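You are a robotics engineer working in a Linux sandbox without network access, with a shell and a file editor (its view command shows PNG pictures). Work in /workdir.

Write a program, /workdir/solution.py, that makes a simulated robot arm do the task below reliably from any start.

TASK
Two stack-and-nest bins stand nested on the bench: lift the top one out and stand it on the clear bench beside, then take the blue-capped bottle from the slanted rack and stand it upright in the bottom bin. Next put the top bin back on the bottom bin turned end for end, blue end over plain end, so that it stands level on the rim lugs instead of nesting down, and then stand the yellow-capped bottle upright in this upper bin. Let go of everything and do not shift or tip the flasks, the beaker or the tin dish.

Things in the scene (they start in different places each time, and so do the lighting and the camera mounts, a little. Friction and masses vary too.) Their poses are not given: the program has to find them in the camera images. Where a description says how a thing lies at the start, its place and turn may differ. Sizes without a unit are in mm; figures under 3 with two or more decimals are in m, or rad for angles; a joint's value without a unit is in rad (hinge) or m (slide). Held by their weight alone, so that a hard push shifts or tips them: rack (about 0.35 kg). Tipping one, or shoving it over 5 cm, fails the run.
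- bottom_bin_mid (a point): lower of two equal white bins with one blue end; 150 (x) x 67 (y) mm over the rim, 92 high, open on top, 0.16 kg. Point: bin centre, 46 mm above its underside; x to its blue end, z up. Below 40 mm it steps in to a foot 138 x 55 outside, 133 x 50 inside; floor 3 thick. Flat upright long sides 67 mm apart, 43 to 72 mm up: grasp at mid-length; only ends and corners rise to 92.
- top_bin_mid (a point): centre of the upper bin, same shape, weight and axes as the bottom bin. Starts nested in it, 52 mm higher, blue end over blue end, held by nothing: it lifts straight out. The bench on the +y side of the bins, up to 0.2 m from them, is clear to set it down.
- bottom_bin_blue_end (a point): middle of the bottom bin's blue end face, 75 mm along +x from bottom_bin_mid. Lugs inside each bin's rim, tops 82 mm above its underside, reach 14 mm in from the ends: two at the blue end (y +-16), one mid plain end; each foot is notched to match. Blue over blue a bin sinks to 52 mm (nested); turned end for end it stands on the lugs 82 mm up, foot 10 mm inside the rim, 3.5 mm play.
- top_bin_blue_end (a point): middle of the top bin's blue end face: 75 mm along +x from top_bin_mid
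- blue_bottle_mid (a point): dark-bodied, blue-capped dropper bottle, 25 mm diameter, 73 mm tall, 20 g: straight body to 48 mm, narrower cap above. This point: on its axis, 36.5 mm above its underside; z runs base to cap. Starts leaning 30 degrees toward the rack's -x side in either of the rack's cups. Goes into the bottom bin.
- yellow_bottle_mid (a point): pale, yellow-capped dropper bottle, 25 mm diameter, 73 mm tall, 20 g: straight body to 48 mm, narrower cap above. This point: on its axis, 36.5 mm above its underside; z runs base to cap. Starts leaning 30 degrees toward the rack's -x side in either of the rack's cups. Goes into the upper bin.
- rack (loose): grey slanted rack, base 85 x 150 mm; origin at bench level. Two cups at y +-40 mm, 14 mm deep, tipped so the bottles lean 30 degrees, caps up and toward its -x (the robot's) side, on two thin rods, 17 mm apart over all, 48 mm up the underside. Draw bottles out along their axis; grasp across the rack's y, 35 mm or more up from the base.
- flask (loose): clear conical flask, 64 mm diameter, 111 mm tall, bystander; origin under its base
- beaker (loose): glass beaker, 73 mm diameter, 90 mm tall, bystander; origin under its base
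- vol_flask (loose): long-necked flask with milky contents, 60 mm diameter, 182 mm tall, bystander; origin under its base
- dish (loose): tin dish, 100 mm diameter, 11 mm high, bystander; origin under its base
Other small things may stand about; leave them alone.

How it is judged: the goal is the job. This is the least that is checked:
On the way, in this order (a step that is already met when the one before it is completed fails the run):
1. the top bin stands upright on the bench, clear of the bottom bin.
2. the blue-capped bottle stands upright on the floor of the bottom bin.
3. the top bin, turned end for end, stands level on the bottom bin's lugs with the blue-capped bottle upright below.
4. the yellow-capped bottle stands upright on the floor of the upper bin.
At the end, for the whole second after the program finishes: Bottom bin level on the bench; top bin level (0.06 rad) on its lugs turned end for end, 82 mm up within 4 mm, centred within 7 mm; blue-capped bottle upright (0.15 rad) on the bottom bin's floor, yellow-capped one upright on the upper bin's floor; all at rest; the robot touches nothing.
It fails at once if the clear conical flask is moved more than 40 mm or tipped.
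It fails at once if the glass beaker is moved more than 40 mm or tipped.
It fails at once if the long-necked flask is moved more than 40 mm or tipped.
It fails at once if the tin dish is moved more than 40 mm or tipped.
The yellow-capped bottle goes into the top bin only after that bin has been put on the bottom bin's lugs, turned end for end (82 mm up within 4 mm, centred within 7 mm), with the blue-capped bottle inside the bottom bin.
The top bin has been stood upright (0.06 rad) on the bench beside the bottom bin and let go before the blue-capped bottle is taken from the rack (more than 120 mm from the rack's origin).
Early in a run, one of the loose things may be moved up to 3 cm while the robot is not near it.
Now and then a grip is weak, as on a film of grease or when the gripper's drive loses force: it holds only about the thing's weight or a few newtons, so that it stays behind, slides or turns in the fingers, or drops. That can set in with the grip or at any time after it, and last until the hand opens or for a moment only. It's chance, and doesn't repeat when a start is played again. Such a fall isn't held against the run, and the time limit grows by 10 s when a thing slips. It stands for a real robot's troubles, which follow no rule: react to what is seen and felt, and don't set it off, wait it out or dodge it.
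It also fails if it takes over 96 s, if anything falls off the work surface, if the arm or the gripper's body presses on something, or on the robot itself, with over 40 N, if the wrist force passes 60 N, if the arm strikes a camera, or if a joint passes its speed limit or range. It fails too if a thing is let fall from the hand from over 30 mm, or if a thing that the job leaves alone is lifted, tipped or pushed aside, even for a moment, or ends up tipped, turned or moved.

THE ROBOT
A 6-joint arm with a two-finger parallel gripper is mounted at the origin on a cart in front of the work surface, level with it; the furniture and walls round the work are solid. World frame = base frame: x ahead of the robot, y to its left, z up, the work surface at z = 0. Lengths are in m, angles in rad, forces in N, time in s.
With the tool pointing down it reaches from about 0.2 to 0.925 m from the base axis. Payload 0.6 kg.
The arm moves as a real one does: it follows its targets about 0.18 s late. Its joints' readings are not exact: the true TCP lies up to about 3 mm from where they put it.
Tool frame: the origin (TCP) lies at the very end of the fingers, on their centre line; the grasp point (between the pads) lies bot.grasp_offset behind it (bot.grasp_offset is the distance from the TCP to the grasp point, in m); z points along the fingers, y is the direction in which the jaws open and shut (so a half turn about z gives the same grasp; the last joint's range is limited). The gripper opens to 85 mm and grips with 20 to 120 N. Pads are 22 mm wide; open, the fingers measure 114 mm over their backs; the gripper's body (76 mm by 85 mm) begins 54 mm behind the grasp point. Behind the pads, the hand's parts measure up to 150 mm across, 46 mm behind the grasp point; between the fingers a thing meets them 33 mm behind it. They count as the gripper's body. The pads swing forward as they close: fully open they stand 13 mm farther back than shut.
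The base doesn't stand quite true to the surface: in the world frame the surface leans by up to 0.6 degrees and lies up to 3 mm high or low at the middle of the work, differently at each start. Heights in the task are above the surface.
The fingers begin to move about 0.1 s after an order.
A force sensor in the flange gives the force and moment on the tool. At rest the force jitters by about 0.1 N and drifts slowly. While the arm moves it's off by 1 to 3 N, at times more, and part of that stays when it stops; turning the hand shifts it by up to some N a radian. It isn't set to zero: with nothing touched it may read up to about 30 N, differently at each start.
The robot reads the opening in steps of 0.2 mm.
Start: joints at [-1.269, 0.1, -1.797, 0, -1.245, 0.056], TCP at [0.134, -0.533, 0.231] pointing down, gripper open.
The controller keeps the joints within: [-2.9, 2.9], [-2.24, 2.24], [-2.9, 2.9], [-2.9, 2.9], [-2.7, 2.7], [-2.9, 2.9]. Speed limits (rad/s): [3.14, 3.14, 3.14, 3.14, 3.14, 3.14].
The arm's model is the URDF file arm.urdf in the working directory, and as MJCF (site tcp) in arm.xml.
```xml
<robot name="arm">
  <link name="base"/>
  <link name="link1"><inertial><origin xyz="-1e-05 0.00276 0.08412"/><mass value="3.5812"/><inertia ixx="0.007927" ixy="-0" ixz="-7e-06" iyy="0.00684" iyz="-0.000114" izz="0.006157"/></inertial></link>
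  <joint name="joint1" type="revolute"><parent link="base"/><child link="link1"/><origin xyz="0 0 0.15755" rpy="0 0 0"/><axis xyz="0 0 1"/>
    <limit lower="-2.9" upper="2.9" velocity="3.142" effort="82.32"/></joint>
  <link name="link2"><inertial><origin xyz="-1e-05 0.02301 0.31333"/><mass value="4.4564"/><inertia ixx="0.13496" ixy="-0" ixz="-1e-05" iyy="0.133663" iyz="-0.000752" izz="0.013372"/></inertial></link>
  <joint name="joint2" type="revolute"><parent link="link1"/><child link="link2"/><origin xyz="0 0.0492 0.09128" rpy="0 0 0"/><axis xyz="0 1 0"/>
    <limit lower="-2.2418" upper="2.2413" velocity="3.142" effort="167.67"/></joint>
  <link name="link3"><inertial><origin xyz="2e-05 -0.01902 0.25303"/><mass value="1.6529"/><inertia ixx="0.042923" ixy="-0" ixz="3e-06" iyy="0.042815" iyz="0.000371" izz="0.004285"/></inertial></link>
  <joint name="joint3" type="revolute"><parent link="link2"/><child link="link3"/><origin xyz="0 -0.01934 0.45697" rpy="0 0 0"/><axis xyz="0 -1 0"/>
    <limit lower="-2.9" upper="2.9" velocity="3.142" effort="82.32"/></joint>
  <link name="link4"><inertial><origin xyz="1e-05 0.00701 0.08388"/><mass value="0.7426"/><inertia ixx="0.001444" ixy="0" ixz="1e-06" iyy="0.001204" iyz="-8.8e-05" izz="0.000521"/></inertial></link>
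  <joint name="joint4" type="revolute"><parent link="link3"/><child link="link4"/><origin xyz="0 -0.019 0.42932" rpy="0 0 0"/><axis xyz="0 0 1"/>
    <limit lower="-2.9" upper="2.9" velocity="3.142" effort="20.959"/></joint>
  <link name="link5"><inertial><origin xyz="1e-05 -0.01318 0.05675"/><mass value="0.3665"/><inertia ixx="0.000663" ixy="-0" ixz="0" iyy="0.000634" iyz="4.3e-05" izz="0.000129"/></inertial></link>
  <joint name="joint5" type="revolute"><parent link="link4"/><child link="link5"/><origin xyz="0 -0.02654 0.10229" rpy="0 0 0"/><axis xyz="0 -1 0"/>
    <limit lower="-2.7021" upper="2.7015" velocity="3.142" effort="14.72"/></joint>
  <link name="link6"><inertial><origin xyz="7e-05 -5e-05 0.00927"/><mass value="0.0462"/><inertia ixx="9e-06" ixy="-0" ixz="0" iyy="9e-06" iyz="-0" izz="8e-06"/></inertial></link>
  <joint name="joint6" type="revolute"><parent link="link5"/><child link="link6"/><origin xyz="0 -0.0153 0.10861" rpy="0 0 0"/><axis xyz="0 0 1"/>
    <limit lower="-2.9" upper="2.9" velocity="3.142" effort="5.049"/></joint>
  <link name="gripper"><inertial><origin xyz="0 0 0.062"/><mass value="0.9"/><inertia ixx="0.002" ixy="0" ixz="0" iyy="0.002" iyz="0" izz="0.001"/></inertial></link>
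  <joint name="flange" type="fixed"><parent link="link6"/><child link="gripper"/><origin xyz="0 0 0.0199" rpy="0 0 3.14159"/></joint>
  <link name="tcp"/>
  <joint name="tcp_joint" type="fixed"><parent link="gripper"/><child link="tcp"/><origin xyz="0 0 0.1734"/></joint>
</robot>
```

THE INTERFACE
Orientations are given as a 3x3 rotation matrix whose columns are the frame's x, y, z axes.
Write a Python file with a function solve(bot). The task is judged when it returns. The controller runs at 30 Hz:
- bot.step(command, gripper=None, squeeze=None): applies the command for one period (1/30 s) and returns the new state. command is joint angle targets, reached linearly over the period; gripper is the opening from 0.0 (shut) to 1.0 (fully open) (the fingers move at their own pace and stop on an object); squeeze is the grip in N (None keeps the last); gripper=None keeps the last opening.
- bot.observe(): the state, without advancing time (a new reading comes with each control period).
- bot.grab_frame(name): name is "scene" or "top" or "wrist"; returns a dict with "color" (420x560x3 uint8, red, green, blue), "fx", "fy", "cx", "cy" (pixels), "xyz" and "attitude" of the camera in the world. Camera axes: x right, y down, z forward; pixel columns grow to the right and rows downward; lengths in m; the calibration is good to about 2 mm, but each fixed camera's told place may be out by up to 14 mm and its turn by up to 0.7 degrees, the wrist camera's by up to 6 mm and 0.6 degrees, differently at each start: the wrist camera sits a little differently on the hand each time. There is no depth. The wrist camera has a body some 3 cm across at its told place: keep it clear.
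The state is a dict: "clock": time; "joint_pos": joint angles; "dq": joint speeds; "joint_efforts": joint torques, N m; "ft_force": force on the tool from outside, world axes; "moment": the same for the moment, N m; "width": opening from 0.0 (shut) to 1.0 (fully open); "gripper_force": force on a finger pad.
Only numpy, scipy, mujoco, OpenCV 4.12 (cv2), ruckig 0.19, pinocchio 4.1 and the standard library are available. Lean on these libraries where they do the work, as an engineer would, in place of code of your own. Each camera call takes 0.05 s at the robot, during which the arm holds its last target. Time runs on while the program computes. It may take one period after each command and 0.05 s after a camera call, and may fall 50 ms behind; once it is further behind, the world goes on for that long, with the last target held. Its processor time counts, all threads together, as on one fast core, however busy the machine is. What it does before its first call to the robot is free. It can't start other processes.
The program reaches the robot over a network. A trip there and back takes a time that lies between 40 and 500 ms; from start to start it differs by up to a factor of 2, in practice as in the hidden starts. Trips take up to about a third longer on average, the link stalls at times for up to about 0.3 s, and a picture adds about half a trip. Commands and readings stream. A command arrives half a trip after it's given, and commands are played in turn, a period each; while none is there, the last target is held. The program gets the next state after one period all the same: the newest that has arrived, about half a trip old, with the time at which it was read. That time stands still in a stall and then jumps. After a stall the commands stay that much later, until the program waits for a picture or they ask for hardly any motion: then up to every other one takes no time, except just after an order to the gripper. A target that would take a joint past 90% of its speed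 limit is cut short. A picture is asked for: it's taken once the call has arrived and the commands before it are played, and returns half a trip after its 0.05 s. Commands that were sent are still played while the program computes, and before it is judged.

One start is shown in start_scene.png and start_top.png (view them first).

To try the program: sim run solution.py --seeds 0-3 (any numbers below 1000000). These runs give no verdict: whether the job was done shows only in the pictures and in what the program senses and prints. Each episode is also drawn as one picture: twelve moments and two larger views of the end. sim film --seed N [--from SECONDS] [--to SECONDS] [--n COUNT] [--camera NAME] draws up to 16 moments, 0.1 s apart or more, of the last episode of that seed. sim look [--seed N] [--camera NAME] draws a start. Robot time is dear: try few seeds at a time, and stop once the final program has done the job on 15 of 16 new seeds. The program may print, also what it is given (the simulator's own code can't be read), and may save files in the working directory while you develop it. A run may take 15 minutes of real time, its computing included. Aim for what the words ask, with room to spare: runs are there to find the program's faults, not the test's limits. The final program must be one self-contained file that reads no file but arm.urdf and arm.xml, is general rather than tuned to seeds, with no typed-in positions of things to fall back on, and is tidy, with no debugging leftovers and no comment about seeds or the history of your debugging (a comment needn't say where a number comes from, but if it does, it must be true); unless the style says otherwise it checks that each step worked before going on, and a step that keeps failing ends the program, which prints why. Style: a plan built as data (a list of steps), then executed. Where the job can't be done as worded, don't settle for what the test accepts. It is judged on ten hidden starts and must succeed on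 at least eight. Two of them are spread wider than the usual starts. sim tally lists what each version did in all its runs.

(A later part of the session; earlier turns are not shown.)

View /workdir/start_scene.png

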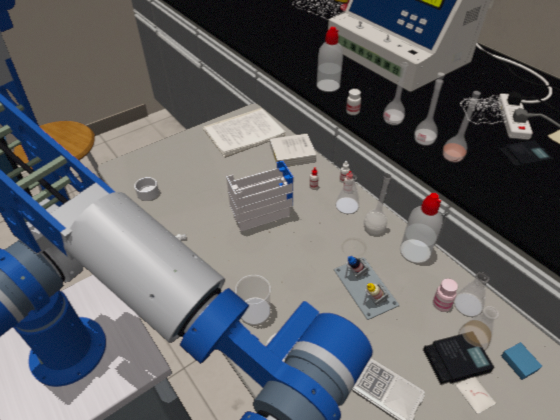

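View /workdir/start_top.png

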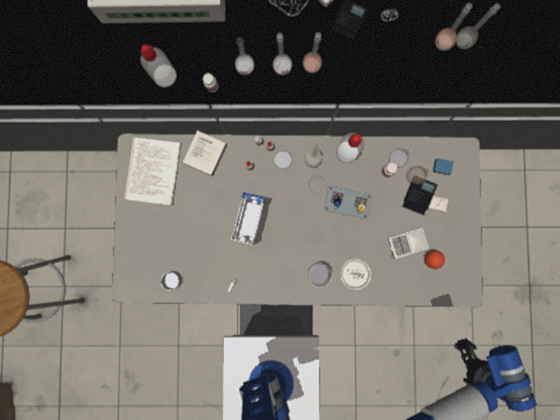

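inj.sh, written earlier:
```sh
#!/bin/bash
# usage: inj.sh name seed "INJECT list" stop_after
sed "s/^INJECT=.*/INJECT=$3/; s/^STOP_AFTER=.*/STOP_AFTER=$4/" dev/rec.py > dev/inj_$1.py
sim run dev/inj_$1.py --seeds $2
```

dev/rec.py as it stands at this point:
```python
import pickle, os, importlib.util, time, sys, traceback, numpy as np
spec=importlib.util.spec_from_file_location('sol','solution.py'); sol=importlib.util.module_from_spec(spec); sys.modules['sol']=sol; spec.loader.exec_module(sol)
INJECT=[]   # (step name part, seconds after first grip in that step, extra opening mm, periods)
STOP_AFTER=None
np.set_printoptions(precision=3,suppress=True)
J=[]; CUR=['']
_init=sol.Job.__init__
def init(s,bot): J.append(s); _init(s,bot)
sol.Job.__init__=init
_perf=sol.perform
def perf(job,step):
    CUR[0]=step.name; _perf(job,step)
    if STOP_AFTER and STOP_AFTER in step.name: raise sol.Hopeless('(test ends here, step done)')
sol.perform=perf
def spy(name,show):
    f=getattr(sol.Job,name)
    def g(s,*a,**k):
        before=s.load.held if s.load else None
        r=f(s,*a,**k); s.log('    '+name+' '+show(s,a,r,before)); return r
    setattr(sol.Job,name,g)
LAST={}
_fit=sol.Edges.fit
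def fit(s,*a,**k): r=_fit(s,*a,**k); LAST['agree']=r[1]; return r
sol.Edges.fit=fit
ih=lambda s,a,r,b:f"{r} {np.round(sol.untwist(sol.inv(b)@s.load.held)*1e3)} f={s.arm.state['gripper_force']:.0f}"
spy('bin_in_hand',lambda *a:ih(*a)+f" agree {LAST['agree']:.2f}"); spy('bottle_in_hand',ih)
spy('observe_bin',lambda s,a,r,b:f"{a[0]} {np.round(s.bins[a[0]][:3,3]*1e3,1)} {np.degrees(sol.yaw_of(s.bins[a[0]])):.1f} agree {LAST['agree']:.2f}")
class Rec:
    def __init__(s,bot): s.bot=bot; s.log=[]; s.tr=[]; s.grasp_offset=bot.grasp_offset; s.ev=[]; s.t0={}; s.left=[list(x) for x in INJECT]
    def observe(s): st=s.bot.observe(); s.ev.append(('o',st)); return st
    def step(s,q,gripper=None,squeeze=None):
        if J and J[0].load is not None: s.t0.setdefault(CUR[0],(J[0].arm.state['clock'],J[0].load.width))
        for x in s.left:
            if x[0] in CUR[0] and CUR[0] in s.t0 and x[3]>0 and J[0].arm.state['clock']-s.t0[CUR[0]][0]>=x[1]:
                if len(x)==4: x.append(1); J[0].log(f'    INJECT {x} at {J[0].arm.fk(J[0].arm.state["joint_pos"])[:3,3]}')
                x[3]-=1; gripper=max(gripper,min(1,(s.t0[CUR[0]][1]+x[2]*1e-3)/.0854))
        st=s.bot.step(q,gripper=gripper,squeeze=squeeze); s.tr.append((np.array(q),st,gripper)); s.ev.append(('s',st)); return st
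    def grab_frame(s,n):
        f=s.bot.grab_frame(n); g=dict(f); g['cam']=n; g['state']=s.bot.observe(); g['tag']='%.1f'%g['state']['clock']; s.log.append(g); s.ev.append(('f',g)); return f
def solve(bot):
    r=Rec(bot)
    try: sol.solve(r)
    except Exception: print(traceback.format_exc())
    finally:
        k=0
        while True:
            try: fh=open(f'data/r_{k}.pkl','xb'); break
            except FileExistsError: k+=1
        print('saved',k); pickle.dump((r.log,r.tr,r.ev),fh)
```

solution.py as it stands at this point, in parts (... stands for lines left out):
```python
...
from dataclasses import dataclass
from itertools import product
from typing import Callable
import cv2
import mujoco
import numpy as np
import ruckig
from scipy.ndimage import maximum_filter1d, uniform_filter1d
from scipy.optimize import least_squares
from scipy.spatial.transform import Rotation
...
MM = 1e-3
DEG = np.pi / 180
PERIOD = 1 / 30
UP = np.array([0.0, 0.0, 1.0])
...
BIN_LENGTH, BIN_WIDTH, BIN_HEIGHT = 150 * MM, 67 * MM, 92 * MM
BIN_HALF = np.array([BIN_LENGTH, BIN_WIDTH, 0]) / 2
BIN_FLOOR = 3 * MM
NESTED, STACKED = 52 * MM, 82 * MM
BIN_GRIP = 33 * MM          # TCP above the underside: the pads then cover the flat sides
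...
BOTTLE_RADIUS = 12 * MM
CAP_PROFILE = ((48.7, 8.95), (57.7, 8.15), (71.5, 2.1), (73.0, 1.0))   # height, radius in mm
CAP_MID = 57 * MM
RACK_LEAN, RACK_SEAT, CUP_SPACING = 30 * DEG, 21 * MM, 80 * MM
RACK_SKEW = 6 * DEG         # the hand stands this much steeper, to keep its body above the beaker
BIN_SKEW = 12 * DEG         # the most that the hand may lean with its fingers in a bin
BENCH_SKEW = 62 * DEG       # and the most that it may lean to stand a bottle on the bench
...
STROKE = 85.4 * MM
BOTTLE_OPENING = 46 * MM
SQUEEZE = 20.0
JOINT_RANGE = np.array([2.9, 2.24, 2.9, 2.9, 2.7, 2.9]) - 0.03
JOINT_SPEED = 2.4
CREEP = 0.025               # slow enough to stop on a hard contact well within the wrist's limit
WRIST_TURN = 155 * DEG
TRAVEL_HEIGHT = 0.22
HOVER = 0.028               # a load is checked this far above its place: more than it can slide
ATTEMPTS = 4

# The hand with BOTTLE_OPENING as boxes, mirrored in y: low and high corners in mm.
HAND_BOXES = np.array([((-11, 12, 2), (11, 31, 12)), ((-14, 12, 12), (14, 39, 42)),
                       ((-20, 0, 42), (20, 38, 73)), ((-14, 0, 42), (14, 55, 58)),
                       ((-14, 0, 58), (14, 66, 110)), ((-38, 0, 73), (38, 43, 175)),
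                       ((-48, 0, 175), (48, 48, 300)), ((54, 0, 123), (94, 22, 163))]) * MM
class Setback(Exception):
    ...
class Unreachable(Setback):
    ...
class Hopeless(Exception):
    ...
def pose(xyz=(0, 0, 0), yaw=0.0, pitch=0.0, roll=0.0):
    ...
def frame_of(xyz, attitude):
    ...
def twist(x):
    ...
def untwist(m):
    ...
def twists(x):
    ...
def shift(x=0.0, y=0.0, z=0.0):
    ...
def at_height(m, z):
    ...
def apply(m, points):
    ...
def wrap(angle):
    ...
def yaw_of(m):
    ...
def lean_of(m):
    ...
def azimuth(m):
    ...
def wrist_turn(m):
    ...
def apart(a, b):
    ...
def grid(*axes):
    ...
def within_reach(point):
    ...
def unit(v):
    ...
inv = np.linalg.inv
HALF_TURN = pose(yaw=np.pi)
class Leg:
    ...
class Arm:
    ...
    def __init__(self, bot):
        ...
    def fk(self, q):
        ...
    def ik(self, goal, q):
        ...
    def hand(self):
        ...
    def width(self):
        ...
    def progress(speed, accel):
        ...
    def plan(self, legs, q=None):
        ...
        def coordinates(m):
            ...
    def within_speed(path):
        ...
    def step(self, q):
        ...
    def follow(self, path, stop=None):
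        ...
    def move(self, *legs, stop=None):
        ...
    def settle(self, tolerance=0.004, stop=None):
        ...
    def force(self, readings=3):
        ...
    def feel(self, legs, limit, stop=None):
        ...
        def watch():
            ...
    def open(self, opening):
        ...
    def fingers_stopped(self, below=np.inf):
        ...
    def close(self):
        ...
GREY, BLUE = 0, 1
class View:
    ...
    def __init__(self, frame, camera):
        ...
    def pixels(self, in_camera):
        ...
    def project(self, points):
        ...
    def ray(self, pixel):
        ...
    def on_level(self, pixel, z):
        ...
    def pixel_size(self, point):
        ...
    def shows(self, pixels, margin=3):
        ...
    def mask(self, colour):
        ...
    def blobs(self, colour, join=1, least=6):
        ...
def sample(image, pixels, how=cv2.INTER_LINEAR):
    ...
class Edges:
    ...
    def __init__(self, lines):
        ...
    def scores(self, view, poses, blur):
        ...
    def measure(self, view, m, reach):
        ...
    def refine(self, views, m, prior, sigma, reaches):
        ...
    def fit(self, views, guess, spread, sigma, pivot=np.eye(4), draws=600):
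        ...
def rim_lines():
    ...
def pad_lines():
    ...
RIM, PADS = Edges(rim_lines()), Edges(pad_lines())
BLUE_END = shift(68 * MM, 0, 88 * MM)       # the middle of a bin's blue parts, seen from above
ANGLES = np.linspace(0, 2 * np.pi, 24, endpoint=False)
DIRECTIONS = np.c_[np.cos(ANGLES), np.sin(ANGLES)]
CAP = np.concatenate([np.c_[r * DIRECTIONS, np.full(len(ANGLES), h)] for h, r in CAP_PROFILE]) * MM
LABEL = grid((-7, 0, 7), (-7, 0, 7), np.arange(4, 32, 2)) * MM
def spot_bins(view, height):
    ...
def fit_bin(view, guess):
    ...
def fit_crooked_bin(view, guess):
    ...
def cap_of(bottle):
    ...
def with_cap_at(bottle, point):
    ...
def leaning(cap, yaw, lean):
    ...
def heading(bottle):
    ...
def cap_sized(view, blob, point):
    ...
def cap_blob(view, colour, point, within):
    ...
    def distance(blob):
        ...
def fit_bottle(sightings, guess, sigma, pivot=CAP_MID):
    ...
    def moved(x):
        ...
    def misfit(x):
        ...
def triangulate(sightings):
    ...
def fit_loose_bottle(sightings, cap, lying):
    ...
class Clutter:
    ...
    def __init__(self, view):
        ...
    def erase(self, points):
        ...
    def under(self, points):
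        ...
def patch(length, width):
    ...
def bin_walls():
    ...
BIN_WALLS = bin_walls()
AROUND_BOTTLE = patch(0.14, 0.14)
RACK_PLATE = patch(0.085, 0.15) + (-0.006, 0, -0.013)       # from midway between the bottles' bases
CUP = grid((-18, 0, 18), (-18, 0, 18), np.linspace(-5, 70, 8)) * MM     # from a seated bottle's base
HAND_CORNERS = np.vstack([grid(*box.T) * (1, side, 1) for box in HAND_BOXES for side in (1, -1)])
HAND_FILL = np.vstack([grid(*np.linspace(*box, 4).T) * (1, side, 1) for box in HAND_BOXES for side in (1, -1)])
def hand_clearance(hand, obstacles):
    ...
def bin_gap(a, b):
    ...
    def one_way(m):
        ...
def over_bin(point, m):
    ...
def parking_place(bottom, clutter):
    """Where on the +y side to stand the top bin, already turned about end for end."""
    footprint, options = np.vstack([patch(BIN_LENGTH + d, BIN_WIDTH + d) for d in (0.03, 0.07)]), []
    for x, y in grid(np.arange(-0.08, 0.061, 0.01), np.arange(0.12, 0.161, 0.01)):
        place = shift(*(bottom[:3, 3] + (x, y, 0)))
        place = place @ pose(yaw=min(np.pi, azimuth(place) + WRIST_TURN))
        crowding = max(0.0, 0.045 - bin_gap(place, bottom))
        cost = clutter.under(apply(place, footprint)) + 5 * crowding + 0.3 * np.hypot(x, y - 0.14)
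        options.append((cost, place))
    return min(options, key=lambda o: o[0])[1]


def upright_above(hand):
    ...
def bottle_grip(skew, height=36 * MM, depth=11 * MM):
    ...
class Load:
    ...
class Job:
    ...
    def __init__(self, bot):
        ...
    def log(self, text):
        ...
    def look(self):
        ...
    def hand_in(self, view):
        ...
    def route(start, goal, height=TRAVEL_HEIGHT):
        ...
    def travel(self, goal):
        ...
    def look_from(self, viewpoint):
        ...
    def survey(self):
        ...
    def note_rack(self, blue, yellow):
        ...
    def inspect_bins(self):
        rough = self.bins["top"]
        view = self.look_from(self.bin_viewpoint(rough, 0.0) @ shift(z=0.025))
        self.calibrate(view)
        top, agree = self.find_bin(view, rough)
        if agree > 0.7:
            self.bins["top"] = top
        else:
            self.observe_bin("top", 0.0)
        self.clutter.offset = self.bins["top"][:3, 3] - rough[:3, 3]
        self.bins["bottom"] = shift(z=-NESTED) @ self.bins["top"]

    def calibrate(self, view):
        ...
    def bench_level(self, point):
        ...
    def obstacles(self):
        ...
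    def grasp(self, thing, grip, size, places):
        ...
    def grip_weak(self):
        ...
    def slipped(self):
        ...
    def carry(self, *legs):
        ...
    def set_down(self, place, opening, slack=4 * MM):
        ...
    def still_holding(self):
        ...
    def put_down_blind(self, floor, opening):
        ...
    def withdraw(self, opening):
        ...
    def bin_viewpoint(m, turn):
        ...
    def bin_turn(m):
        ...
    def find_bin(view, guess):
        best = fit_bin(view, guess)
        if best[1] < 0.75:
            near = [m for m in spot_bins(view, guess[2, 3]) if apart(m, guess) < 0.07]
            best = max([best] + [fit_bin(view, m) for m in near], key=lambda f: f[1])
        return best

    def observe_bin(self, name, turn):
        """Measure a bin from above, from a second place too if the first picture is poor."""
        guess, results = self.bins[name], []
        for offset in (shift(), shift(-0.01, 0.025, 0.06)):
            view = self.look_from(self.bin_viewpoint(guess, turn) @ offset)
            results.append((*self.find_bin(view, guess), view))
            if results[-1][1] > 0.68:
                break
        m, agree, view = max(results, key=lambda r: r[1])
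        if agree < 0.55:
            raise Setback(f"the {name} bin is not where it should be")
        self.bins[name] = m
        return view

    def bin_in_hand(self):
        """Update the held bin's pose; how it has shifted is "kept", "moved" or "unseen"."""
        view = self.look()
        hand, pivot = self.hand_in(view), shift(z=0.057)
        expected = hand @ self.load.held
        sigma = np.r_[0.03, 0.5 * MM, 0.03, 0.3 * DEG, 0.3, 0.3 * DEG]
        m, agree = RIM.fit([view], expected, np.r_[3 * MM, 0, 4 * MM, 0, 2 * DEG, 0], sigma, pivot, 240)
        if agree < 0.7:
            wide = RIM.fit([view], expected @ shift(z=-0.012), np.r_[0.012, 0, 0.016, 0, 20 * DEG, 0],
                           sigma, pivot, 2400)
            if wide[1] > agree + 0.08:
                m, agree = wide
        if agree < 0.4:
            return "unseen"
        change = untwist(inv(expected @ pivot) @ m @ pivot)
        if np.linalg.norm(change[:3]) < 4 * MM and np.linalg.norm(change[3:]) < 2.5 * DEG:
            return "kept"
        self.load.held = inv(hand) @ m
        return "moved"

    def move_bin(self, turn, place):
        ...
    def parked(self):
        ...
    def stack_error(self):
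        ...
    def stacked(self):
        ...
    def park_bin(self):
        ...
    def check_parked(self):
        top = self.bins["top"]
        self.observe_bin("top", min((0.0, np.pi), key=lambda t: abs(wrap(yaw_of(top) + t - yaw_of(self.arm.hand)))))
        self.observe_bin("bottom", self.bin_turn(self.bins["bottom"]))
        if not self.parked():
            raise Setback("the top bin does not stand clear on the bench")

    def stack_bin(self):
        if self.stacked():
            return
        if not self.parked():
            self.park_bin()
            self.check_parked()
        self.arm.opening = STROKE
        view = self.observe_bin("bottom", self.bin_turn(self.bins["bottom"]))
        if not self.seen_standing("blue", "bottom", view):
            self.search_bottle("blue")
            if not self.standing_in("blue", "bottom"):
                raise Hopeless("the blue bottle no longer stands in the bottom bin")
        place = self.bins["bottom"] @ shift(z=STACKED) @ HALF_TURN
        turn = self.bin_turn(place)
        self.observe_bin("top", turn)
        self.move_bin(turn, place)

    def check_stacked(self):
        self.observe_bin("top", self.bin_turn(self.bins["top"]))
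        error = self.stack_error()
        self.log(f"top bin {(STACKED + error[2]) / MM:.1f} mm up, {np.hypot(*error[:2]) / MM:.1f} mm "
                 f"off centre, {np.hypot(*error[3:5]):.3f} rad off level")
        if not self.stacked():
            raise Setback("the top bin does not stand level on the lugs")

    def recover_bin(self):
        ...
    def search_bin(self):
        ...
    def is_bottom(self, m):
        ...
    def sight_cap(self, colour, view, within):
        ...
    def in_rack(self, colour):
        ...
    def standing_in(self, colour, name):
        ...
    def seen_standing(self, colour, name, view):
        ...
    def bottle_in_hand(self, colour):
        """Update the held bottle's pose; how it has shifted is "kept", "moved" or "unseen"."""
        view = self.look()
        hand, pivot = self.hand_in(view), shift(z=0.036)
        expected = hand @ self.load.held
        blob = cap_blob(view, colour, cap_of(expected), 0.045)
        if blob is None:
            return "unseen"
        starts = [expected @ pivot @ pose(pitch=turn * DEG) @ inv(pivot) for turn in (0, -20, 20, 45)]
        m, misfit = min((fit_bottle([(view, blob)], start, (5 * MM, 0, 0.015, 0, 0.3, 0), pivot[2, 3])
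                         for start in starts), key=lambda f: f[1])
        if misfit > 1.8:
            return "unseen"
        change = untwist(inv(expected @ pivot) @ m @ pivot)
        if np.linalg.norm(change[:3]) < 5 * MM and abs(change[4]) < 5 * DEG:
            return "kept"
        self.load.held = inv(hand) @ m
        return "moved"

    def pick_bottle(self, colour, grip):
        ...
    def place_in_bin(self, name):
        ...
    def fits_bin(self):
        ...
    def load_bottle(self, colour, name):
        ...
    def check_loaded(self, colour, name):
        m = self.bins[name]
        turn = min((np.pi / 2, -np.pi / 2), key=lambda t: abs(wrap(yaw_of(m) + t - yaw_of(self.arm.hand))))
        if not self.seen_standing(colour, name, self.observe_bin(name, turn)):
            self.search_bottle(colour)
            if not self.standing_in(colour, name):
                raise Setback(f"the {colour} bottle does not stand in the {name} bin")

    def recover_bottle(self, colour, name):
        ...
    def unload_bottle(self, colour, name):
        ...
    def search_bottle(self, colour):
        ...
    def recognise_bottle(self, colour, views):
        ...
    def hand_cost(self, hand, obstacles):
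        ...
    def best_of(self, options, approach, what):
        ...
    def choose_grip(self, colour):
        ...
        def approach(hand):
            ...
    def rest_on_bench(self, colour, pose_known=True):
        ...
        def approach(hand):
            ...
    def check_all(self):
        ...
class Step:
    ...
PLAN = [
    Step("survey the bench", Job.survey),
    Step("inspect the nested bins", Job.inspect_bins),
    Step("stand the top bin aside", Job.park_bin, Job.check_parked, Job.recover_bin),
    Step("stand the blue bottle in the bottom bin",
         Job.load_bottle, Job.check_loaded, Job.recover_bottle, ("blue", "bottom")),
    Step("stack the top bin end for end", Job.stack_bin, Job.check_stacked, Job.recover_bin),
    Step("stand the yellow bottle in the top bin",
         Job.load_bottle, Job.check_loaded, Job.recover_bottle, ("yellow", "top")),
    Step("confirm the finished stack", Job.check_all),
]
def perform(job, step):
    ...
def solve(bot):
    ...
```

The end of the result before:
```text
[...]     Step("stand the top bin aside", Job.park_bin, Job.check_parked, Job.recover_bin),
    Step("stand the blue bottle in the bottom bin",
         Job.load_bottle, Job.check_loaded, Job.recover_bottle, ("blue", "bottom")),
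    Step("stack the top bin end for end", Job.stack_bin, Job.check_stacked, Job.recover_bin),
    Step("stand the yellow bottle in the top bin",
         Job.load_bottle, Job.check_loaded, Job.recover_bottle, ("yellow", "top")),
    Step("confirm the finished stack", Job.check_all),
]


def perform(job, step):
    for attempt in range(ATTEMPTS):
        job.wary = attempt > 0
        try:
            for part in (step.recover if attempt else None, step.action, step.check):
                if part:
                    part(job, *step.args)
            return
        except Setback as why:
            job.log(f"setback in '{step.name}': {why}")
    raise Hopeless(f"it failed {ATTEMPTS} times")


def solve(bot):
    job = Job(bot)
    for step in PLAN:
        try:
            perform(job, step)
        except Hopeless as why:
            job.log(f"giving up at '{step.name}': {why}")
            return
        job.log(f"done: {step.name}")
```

```bash
cd /workdir; python3 - <<'E'
s=open('solution.py').read()
def rep(a,b):
    global s
    assert s.count(a)==1,(s.count(a),a)
    s=s.replace(a,b)
rep("above its place: more than it can slide","above its place, about as far as it can slide")
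rep('''        view = self.look_from(self.bin_viewpoint(rough, 0.0) @ shift(z=0.025))''','''        view = self.look_from(self.bin_viewpoint(rough, self.bin_turn(rough)) @ shift(z=0.025))''')
rep('''self.observe_bin("top", 0.0)''','''self.observe_bin("top")''')
rep('''    def observe_bin(self, name, turn):
        """Measure a bin from above, from a second place too if the first picture is poor."""
        guess, results = self.bins[name], []
''','''    def nearest_turn(self, name, *turns):
        """Of some yaws relative to a bin, the one nearest to the hand's."""
        now = yaw_of(self.arm.hand) - yaw_of(self.bins[name])
        return min(turns, key=lambda turn: abs(wrap(turn - now)))

    def observe_bin(self, name, turn=None):
        """Measure a bin from above, from a second place too if the first picture is poor."""
        guess, results = self.bins[name], []
        turn = self.bin_turn(guess) if turn is None else turn
''')
rep('''        top = self.bins["top"]
        self.observe_bin("top", min((0.0, np.pi), key=lambda t: abs(wrap(yaw_of(top) + t - yaw_of(self.arm.hand)))))
        self.observe_bin("bottom", self.bin_turn(self.bins["bottom"]))
''','''        self.observe_bin("top", self.nearest_turn("top", 0.0, np.pi))
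        self.observe_bin("bottom")
''')
rep('''view = self.observe_bin("bottom", self.bin_turn(self.bins["bottom"]))''','''view = self.observe_bin("bottom")''')
rep('''self.observe_bin("top", self.bin_turn(self.bins["top"]))''','''self.observe_bin("top")''')
rep('''        m = self.bins[name]
        turn = min((np.pi / 2, -np.pi / 2), key=lambda t: abs(wrap(yaw_of(m) + t - yaw_of(self.arm.hand))))
        if not self.seen_standing(colour, name, self.observe_bin(name, turn)):
''','''        view = self.observe_bin(name, self.nearest_turn(name, np.pi / 2, -np.pi / 2))
        if not self.seen_standing(colour, name, view):
''')
rep('''        if agree < 0.4:
            return "unseen"
        change = untwist(inv(expected @ pivot) @ m @ pivot)
        if np.linalg.norm(change[:3]) < 4 * MM and np.linalg.norm(change[3:]) < 2.5 * DEG:
            return "kept"
''','''        change = untwist(inv(expected @ pivot) @ m @ pivot)
        if agree > 0.4 and np.linalg.norm(change[:3]) < 4 * MM and np.linalg.norm(change[3:]) < 2.5 * DEG:
            return "kept"
        if agree < 0.55:
            return "unseen"
''')
rep('''        crowding = max(0.0, 0.045 - bin_gap(place, bottom))
        cost = clutter.under(apply(place, footprint)) + 5 * crowding + 0.3 * np.hypot(x, y - 0.14)
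        options.append((cost, place))
''','''        gap = bin_gap(place, bottom)
        if gap > 0.033:
            cost = clutter.under(apply(place, footprint)) + 5 * max(0.0, 0.045 - gap) + 0.3 * np.hypot(x, y - 0.14)
            options.append((cost, place))
''')
open('solution.py','w').write(s)
s=open('dev/rec.py').read()
s=s.replace("ih=lambda","""_fb=sol.fit_bottle
def fb(sg,g,sigma,pivot=sol.CAP_MID):
    r=_fb(sg,g,sigma,pivot); P=sol.shift(z=pivot); LAST.setdefault('fb',[]).append((round(float(r[1]),2),r[0],g,P)); return r
sol.fit_bottle=fb
def bestfb():
    L=LAST.pop('fb',[])
    if not L: return ''
    b=min(L,key=lambda x:x[0]); return f" misfit {b[0]} change {np.round(sol.untwist(sol.inv(L[0][2]@b[3])@b[1]@b[3])*1e3)}"
spy('seen_standing',lambda s,a,r,b:str(r)+bestfb()); spy('pick_bottle',lambda s,a,r,b:bestfb())
ih=lambda""").replace("spy('bottle_in_hand',ih)","spy('bottle_in_hand',lambda *a:ih(*a)+bestfb())")
s=s.replace("def fit(s,*a,**k): r=_fit(s,*a,**k); LAST['agree']=r[1]; return r","def fit(s,*a,**k): r=_fit(s,*a,**k); LAST['agree']=r[1]; LAST['d']=sol.untwist(sol.inv(a[1]@sol.shift(z=.057))@r[0]@sol.shift(z=.057)); return r").replace("""ih(*a)+f" agree {LAST['agree']:.2f}")""","""ih(*a)+f" agree {LAST['agree']:.2f} {np.round(LAST['d']*1e3,1)}")""")
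open('dev/rec.py','w').write(s)
E
(dev/inj.sh a 53 "[('blue',0.35,1.2,4)]" "'blue'" > /tmp/a.txt & sim run dev/rec.py --seeds 60-64 > /tmp/b.txt; wait; cat /tmp/a.txt /tmp/b.txt | grep -v "done: \(surv\|insp\|stand\|stack\)")
```

```text
seed 53: ran (37.63 s, 0.26 s of it while the program computed)
  peaks (forces smoothed over 0.04 s; joint_speed as a share of its limit): {'wrist_N': 19.55, 'joint_speed': 0.75}
  printed:
      5.9 s      bin_in_hand kept [ 0.  0.  0. -0.  0. -0.] f=23 agree 0.85 [-1.3  0.  -0.  -0.2  7.8 -0.5]
      9.2 s      bin_in_hand kept [ 0.  0.  0. -0.  0. -0.] f=23 agree 0.85 [-1.2  0.   0.  -0.1  7.4 -0.6]
     12.6 s      observe_bin top [461.  221.4   0.6] 180.0 agree 0.86
     14.8 s      observe_bin bottom [461.5  80.6   1.1] 6.8 agree 0.84
     19.7 s      INJECT ['blue', 0.35, 1.2, 4, 1] at [ 0.645 -0.249  0.05 ]
     19.8 s      pick_bottle  misfit 0.61 change [ 2. -0.  4. -1. -6. -0.]
     20.0 s      bottle_in_hand kept [-0. -0.  0.  0.  0. -0.] f=0 misfit 0.37 change [ 1. -0.  3.  0. 59. -0.]
     20.0 s  setback in 'stand the blue bottle in the bottom bin': the bottle slid in the fingers
     20.3 s      bottle_in_hand kept [-0. -0.  0.  0.  0. -0.] f=20 misfit 0.36 change [ 1. -0.  2.  0. 48. -0.]
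     29.3 s      pick_bottle  misfit 0.63 change [-2. -0.  1. -1. -6.  0.]
     29.4 s      bottle_in_hand kept [-0.  0.  0.  0. -0. -0.] f=20 misfit 0.47 change [ 1.  0.  2.  0. 44.  0.]
     32.3 s      bottle_in_hand kept [-0.  0.  0.  0. -0. -0.] f=20 misfit 0.51 change [ 0. -0.  2.  0. 53. -0.]
     36.0 s      observe_bin bottom [459.9  81.7   1. ] 6.8 agree 0.79
     36.0 s      seen_standing True misfit 0.3 change [-0. -2.  1.  0. -3.  0.]
     36.0 s  giving up at 'stand the blue bottle in the bottom bin': (test ends here, step done)
    saved 7
seed 53 drawn, picture: /workdir/pics/film_13_53.png
1 run
seed 60: ran (49.86 s, 0.23 s of it while the program computed)
  peaks (forces smoothed over 0.04 s; joint_speed as a share of its limit): {'wrist_N': 18.64, 'joint_speed': 0.75}
  printed:
      5.7 s      bin_in_hand kept [ 0.  0. -0.  0. -0.  0.] f=23 agree 0.88 [-1.9 -0.   0.1  0.4 12.3 -0.8]
      8.8 s      bin_in_hand kept [ 0.  0. -0.  0. -0.  0.] f=23 agree 0.84 [-2.  -0.   0.2 -0.  14.1 -1.5]
     12.6 s      observe_bin top [541.1 213.   -1.4] 176.4 agree 0.87
     14.5 s      observe_bin bottom [539.5  50.7  -1. ] 34.0 agree 0.86
     19.4 s      pick_bottle  misfit 0.57 change [ -0.  -0.   2.  -1. -10.   0.]
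     19.6 s      bottle_in_hand kept [ 0.  0.  0. -0.  0. -0.] f=20 misfit 0.38 change [-0. -0.  1. -0.  9.  0.]
     22.2 s      bottle_in_hand kept [ 0.  0.  0. -0.  0. -0.] f=20 misfit 0.45 change [ 0. -0.  1. -0. -8. -0.]
     26.0 s      observe_bin bottom [538.   49.2  -1.3] 34.1 agree 0.81
     26.0 s      seen_standing True misfit 0.53 change [ 0.  1.  1.  0. -4.  0.]
     27.6 s      observe_bin bottom [539.4  50.6  -1.3] 34.1 agree 0.88
     27.6 s      seen_standing True misfit 0.37 change [-0.  2.  1.  3.  1.  0.]
     28.9 s      observe_bin top [544.1 211.5  -1. ] 176.4 agree 0.89
     32.5 s      bin_in_hand kept [-0.  0.  0.  0.  0. -0.] f=25 agree 0.88 [  1.2  -0.1   0.1   0.2 -13.2  -0.7]
     34.0 s      bin_in_hand kept [-0.  0.  0.  0.  0. -0.] f=25 agree 0.90 [  1.1  -0.2  -0.    0.6 -13.3  -0.9]
     37.2 s      observe_bin top [539.2  50.5  81.1] -145.9 agree 0.89
     37.2 s  top bin 82.4 mm up, 1.1 mm off centre, 0.000 rad off level
     42.1 s      pick_bottle  misfit 0.38 change [ 0. -0.  3. -1.  0.  0.]
     42.2 s      bottle_in_hand kept [-0.  0.  0.  0.  0.  0.] f=20 misfit 0.49 change [ -1.   0.  -2.   0. -17.  -0.]
     44.7 s      bottle_in_hand kept [-0.  0.  0.  0.  0.  0.] f=20 misfit 0.58 change [ -0.  -0.  -1.  -0. -16.   0.]
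     48.3 s      observe_bin top [537.8  49.   81. ] -145.9 agree 0.84
     48.3 s      seen_standing True misfit 0.33 change [ 0.  1.  0. -0. -2.  0.]
     48.3 s  done: confirm the finished stack
    saved 11
seed 61: ran (50.04 s, 0.2 s of it while the program computed)
  peaks (forces smoothed over 0.04 s; joint_speed as a share of its limit): {'wrist_N': 16.73, 'joint_speed': 0.75}
  printed:
      5.7 s      bin_in_hand kept [ 0.  0.  0. -0. -0.  0.] f=23 agree 0.91 [-0.7 -0.   0.1  0.2  8.4 -0.5]
      8.9 s      bin_in_hand kept [ 0.  0.  0. -0. -0.  0.] f=23 agree 0.83 [-0.4 -0.   0.1  0.3  3.8 -2. ]
     12.2 s      observe_bin top [491.1 292.4  -4.1] 179.9 agree 0.87
     14.4 s      observe_bin bottom [490.9 151.2  -4.5] 20.5 agree 0.87
     19.4 s      pick_bottle  misfit 0.6 change [-2. -0.  1. -1. -5.  0.]
     19.6 s      bottle_in_hand kept [ 0. -0.  0. -0.  0. -0.] f=20 misfit 0.48 change [ 1. -0.  2. -0. 44. -0.]
     22.3 s      bottle_in_hand kept [ 0. -0.  0. -0.  0. -0.] f=20 misfit 0.48 change [ 1.  0.  2.  0. 57. -0.]
     25.9 s      observe_bin bottom [490.4 151.4  -4.6] 20.5 agree 0.80
     25.9 s      seen_standing True misfit 0.25 change [-1. -1.  0.  1. -1. -0.]
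     27.6 s      observe_bin bottom [490.9 151.3  -4.5] 20.5 agree 0.87
     27.6 s      seen_standing True misfit 0.19 change [-1. -1.  0.  0. -1. -0.]
     28.8 s      observe_bin top [492.1 292.1  -4.1] 179.9 agree 0.87
     32.3 s      bin_in_hand kept [-0.  0.  0. -0. -0.  0.] f=25 agree 0.85 [ 0.4 -0.1 -0.   0.8 -8.1 -1.3]
     33.6 s      bin_in_hand kept [-0.  0.  0. -0. -0.  0.] f=25 agree 0.88 [ 0.4 -0.2 -0.   0.8 -9.9 -0.8]
     36.8 s      observe_bin top [490.9 151.4  77.7] -159.5 agree 0.88
     36.8 s  top bin 82.1 mm up, 1.0 mm off centre, 0.004 rad off level
     41.8 s      pick_bottle  misfit 0.55 change [-3. -1. -0. -0. -1.  0.]
     41.9 s      bottle_in_hand kept [-0.  0.  0. -0. -0. -0.] f=20 misfit 0.62 change [ 1. -0.  2. -0. 47. -0.]
     44.8 s      bottle_in_hand kept [-0.  0.  0. -0. -0. -0.] f=20 misfit 0.59 change [ 1.  0.  2. -0. 50. -0.]
     48.5 s      observe_bin top [490.6 152.1  77.5] -159.5 agree 0.84
     48.5 s      seen_standing True misfit 0.42 change [-0. -1. -1.  0.  2.  0.]
     48.5 s  done: confirm the finished stack
    saved 8
seed 62: ran (49.63 s, 0.25 s of it while the program computed)
  peaks (forces smoothed over 0.04 s; joint_speed as a share of its limit): {'wrist_N': 22.25, 'joint_speed': 0.75}
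  printed:
      5.8 s      bin_in_hand kept [ 0. -0.  0. -0. -0.  0.] f=23 agree 0.90 [-0.8  0.   0.1 -0.2 12.3  0.4]
      9.1 s      bin_in_hand kept [ 0. -0.  0. -0. -0.  0.] f=23 agree 0.97 [-0.7  0.1 -0.  -0.4 11.  -0.5]
     12.5 s      observe_bin top [533.1 258.   -2.7] -179.9 agree 0.79
     14.7 s      observe_bin bottom [542.4 136.5  -1.5] -1.7 agree 0.85
     19.8 s      pick_bottle  misfit 0.61 change [ 3. -0.  7. -2. -5.  0.]
     19.9 s      bottle_in_hand kept [0. 0. 0. 0. 0. 0.] f=20 misfit 0.44 change [ 0. -0.  1.  0. 52. -0.]
     22.6 s      bottle_in_hand kept [0. 0. 0. 0. 0. 0.] f=20 misfit 0.51 change [ 0.  0.  1. -0. 54.  0.]
     26.6 s      observe_bin bottom [542.2 137.4  -1.6] -1.6 agree 0.84
     26.6 s      seen_standing True misfit 0.58 change [ 0. -3.  2. -1. -4.  0.]
     28.1 s      observe_bin bottom [542.5 136.6  -1.5] -1.7 agree 0.85
     28.1 s      seen_standing True misfit 0.41 change [-0. -3.  1. -3. -1.  0.]
     29.1 s      observe_bin top [534.8 257.4  -2.5] -179.9 agree 0.78
     32.8 s      bin_in_hand kept [-0.  0.  0. -0. -0. -0.] f=25 agree 0.87 [ 0.4 -0.2 -0.2  0.5 -7.7 -0.9]
     33.8 s      bin_in_hand kept [-0.  0.  0. -0. -0. -0.] f=25 agree 0.87 [  0.8  -0.2  -0.2   1.9 -17.6   2.1]
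     36.9 s      observe_bin top [542.9 137.8  80.5] 178.4 agree 0.79
     36.9 s  top bin 82.0 mm up, 1.5 mm off centre, 0.003 rad off level
     41.7 s      pick_bottle  misfit 0.4 change [ 3. -0.  5. -4.  2. -0.]
     41.8 s      bottle_in_hand kept [-0.  0.  0.  0. -0.  0.] f=20 misfit 0.55 change [ 0.  0.  0. -0. 32. -0.]
     44.6 s      bottle_in_hand kept [-0.  0.  0.  0. -0.  0.] f=20 misfit 0.6 change [ 0. -0.  1. -0. 47. -0.]
     48.1 s      observe_bin top [542.3 138.6  80.5] 178.4 agree 0.88
     48.1 s      seen_standing True misfit 0.29 change [ 1. -2.  0.  0. -2. -0.]
     48.1 s  done: confirm the finished stack
    saved 9
seed 63: ran (49.14 s, 0.26 s of it while the program computed)
  peaks (forces smoothed over 0.04 s; joint_speed as a share of its limit): {'wrist_N': 17.58, 'joint_speed': 0.74}
  printed:
      5.6 s      bin_in_hand kept [-0.  0.  0. -0. -0.  0.] f=24 agree 0.89 [-1.4  0.3 -0.5 -1.1 13.1 -0.1]
      9.1 s      bin_in_hand kept [-0.  0.  0. -0. -0.  0.] f=24 agree 0.89 [-1.3  0.2 -0.4 -1.4 11.7 -0.2]
     12.3 s      observe_bin top [563.  255.2   1.3] 179.5 agree 0.86
     14.6 s      observe_bin bottom [562.5 105.    1.5] -16.0 agree 0.84
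     19.4 s      pick_bottle  misfit 0.55 change [ 3. -1.  6. -1. -3. -0.]
     19.5 s      bottle_in_hand kept [ 0.  0.  0. -0.  0.  0.] f=20 misfit 0.39 change [ 0. -0.  1. -0. 50. -0.]
     22.0 s      bottle_in_hand kept [ 0.  0.  0. -0.  0.  0.] f=20 misfit 0.37 change [ 1. -0.  2.  0. 54. -0.]
     25.6 s      observe_bin bottom [561.2 107.1   1.3] -16.0 agree 0.78
     25.6 s      seen_standing True misfit 0.58 change [ 0. -1.  1. -0. -4. -0.]
     27.1 s      observe_bin bottom [562.6 105.1   1.4] -16.0 agree 0.84
     27.1 s      seen_standing True misfit 0.37 change [-1. -2.  1. -2. -1. -0.]
     28.2 s      observe_bin top [566.4 255.2   1.3] 179.5 agree 0.89
     31.7 s      bin_in_hand kept [ 0. -0.  0.  0.  0.  0.] f=26 agree 0.90 [  1.6  -0.2   0.    0.3 -14.3  -1.8]
     32.7 s      bin_in_hand kept [ 0. -0.  0.  0.  0.  0.] f=26 agree 0.90 [  1.5  -0.2  -0.    0.6 -11.3  -0.7]
     35.9 s      observe_bin top [562.9 105.6  83.5] 164.0 agree 0.88
     35.9 s  top bin 82.1 mm up, 1.0 mm off centre, 0.001 rad off level
     40.7 s      pick_bottle  misfit 0.53 change [ 2. -0.  4. -3.  2. -0.]
     40.8 s      bottle_in_hand kept [ 0.  0.  0.  0. -0. -0.] f=20 misfit 0.52 change [ 1. -0.  2.  0. 47.  0.]
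     43.5 s      bottle_in_hand kept [ 0.  0.  0.  0. -0. -0.] f=20 misfit 0.51 change [ 1. -0.  3.  0. 59. -0.]
     47.6 s      observe_bin top [561.9 107.5  83.3] 164.1 agree 0.82
     47.6 s      seen_standing True misfit 0.3 change [ 1. -2.  0.  0. -2. -0.]
     47.6 s  done: confirm the finished stack
    saved 10
seed 64: ran (49.99 s, 0.23 s of it while the program computed)
  peaks (forces smoothed over 0.04 s; joint_speed as a share of its limit): {'wrist_N': 15.42, 'joint_speed': 0.75}
  printed:
      5.7 s      bin_in_hand kept [ 0.  0.  0.  0.  0. -0.] f=23 agree 0.87 [-0.2  0.1  0.  -0.2 10.4 -0.6]
      9.2 s      bin_in_hand kept [ 0.  0.  0.  0.  0. -0.] f=23 agree 0.83 [-0.2  0.1  0.1 -0.3 11.9 -0.5]
     12.5 s      observe_bin top [487.9 285.   -3.6] -179.8 agree 0.87
     14.8 s      observe_bin bottom [487.5 144.   -3.5] -12.5 agree 0.87
     19.9 s      pick_bottle  misfit 0.68 change [-1. -1.  1. -3. -3. -0.]
     20.0 s      bottle_in_hand kept [-0.  0.  0.  0.  0. -0.] f=20 misfit 0.38 change [ 2.  0.  3.  0. 60.  0.]
     22.7 s      bottle_in_hand kept [-0.  0.  0.  0.  0. -0.] f=20 misfit 0.35 change [ 1.  0.  3. -0. 62.  0.]
     26.4 s      observe_bin bottom [487.2 144.4  -3.5] -12.5 agree 0.84
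     26.4 s      seen_standing True misfit 0.34 change [ 0. -1.  0. -0. -2.  0.]
     28.1 s      observe_bin bottom [487.5 144.1  -3.5] -12.5 agree 0.89
     28.1 s      seen_standing True misfit 0.2 change [ 0. -1.  0. -1. -1.  0.]
     29.2 s      observe_bin top [488.  285.2  -3.7] -179.8 agree 0.89
     32.7 s      bin_in_hand kept [-0.  0.  0. -0. -0. -0.] f=25 agree 0.88 [  0.3  -0.2  -0.    1.3 -11.8   0.1]
     33.8 s      bin_in_hand kept [-0.  0.  0. -0. -0. -0.] f=25 agree 0.83 [ 0.2 -0.1 -0.1  0.5 -8.  -0.6]
     37.0 s      observe_bin top [488.6 144.6  78.5] 167.5 agree 0.91
     37.0 s  top bin 82.1 mm up, 0.9 mm off centre, 0.000 rad off level
     41.9 s      pick_bottle  misfit 0.61 change [-1. -1.  2. -3.  5. -0.]
     42.0 s      bottle_in_hand kept [-0.  0.  0.  0.  0. -0.] f=20 misfit 0.38 change [ 1.  0.  2. -0. 64. -0.]
     44.7 s      bottle_in_hand kept [-0.  0.  0.  0.  0. -0.] f=20 misfit 0.36 change [ 1.  0.  2. -0. 57.  0.]
     48.4 s      observe_bin top [488.9 145.   78.6] 167.6 agree 0.89
     48.4 s      seen_standing True misfit 0.27 change [-0. -1. -0. -0.  1.  0.]
     48.4 s  done: confirm the finished stack
    saved 12
seed 60 drawn, picture: /workdir/pics/film_16_60.png
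seed 61 drawn, picture: /workdir/pics/film_16_61.png
seed 62 drawn, picture: /workdir/pics/film_16_62.png
seed 63 drawn, picture: /workdir/pics/film_16_63.png
seed 64 drawn, picture: /workdir/pics/film_16_64.png
5 run
```

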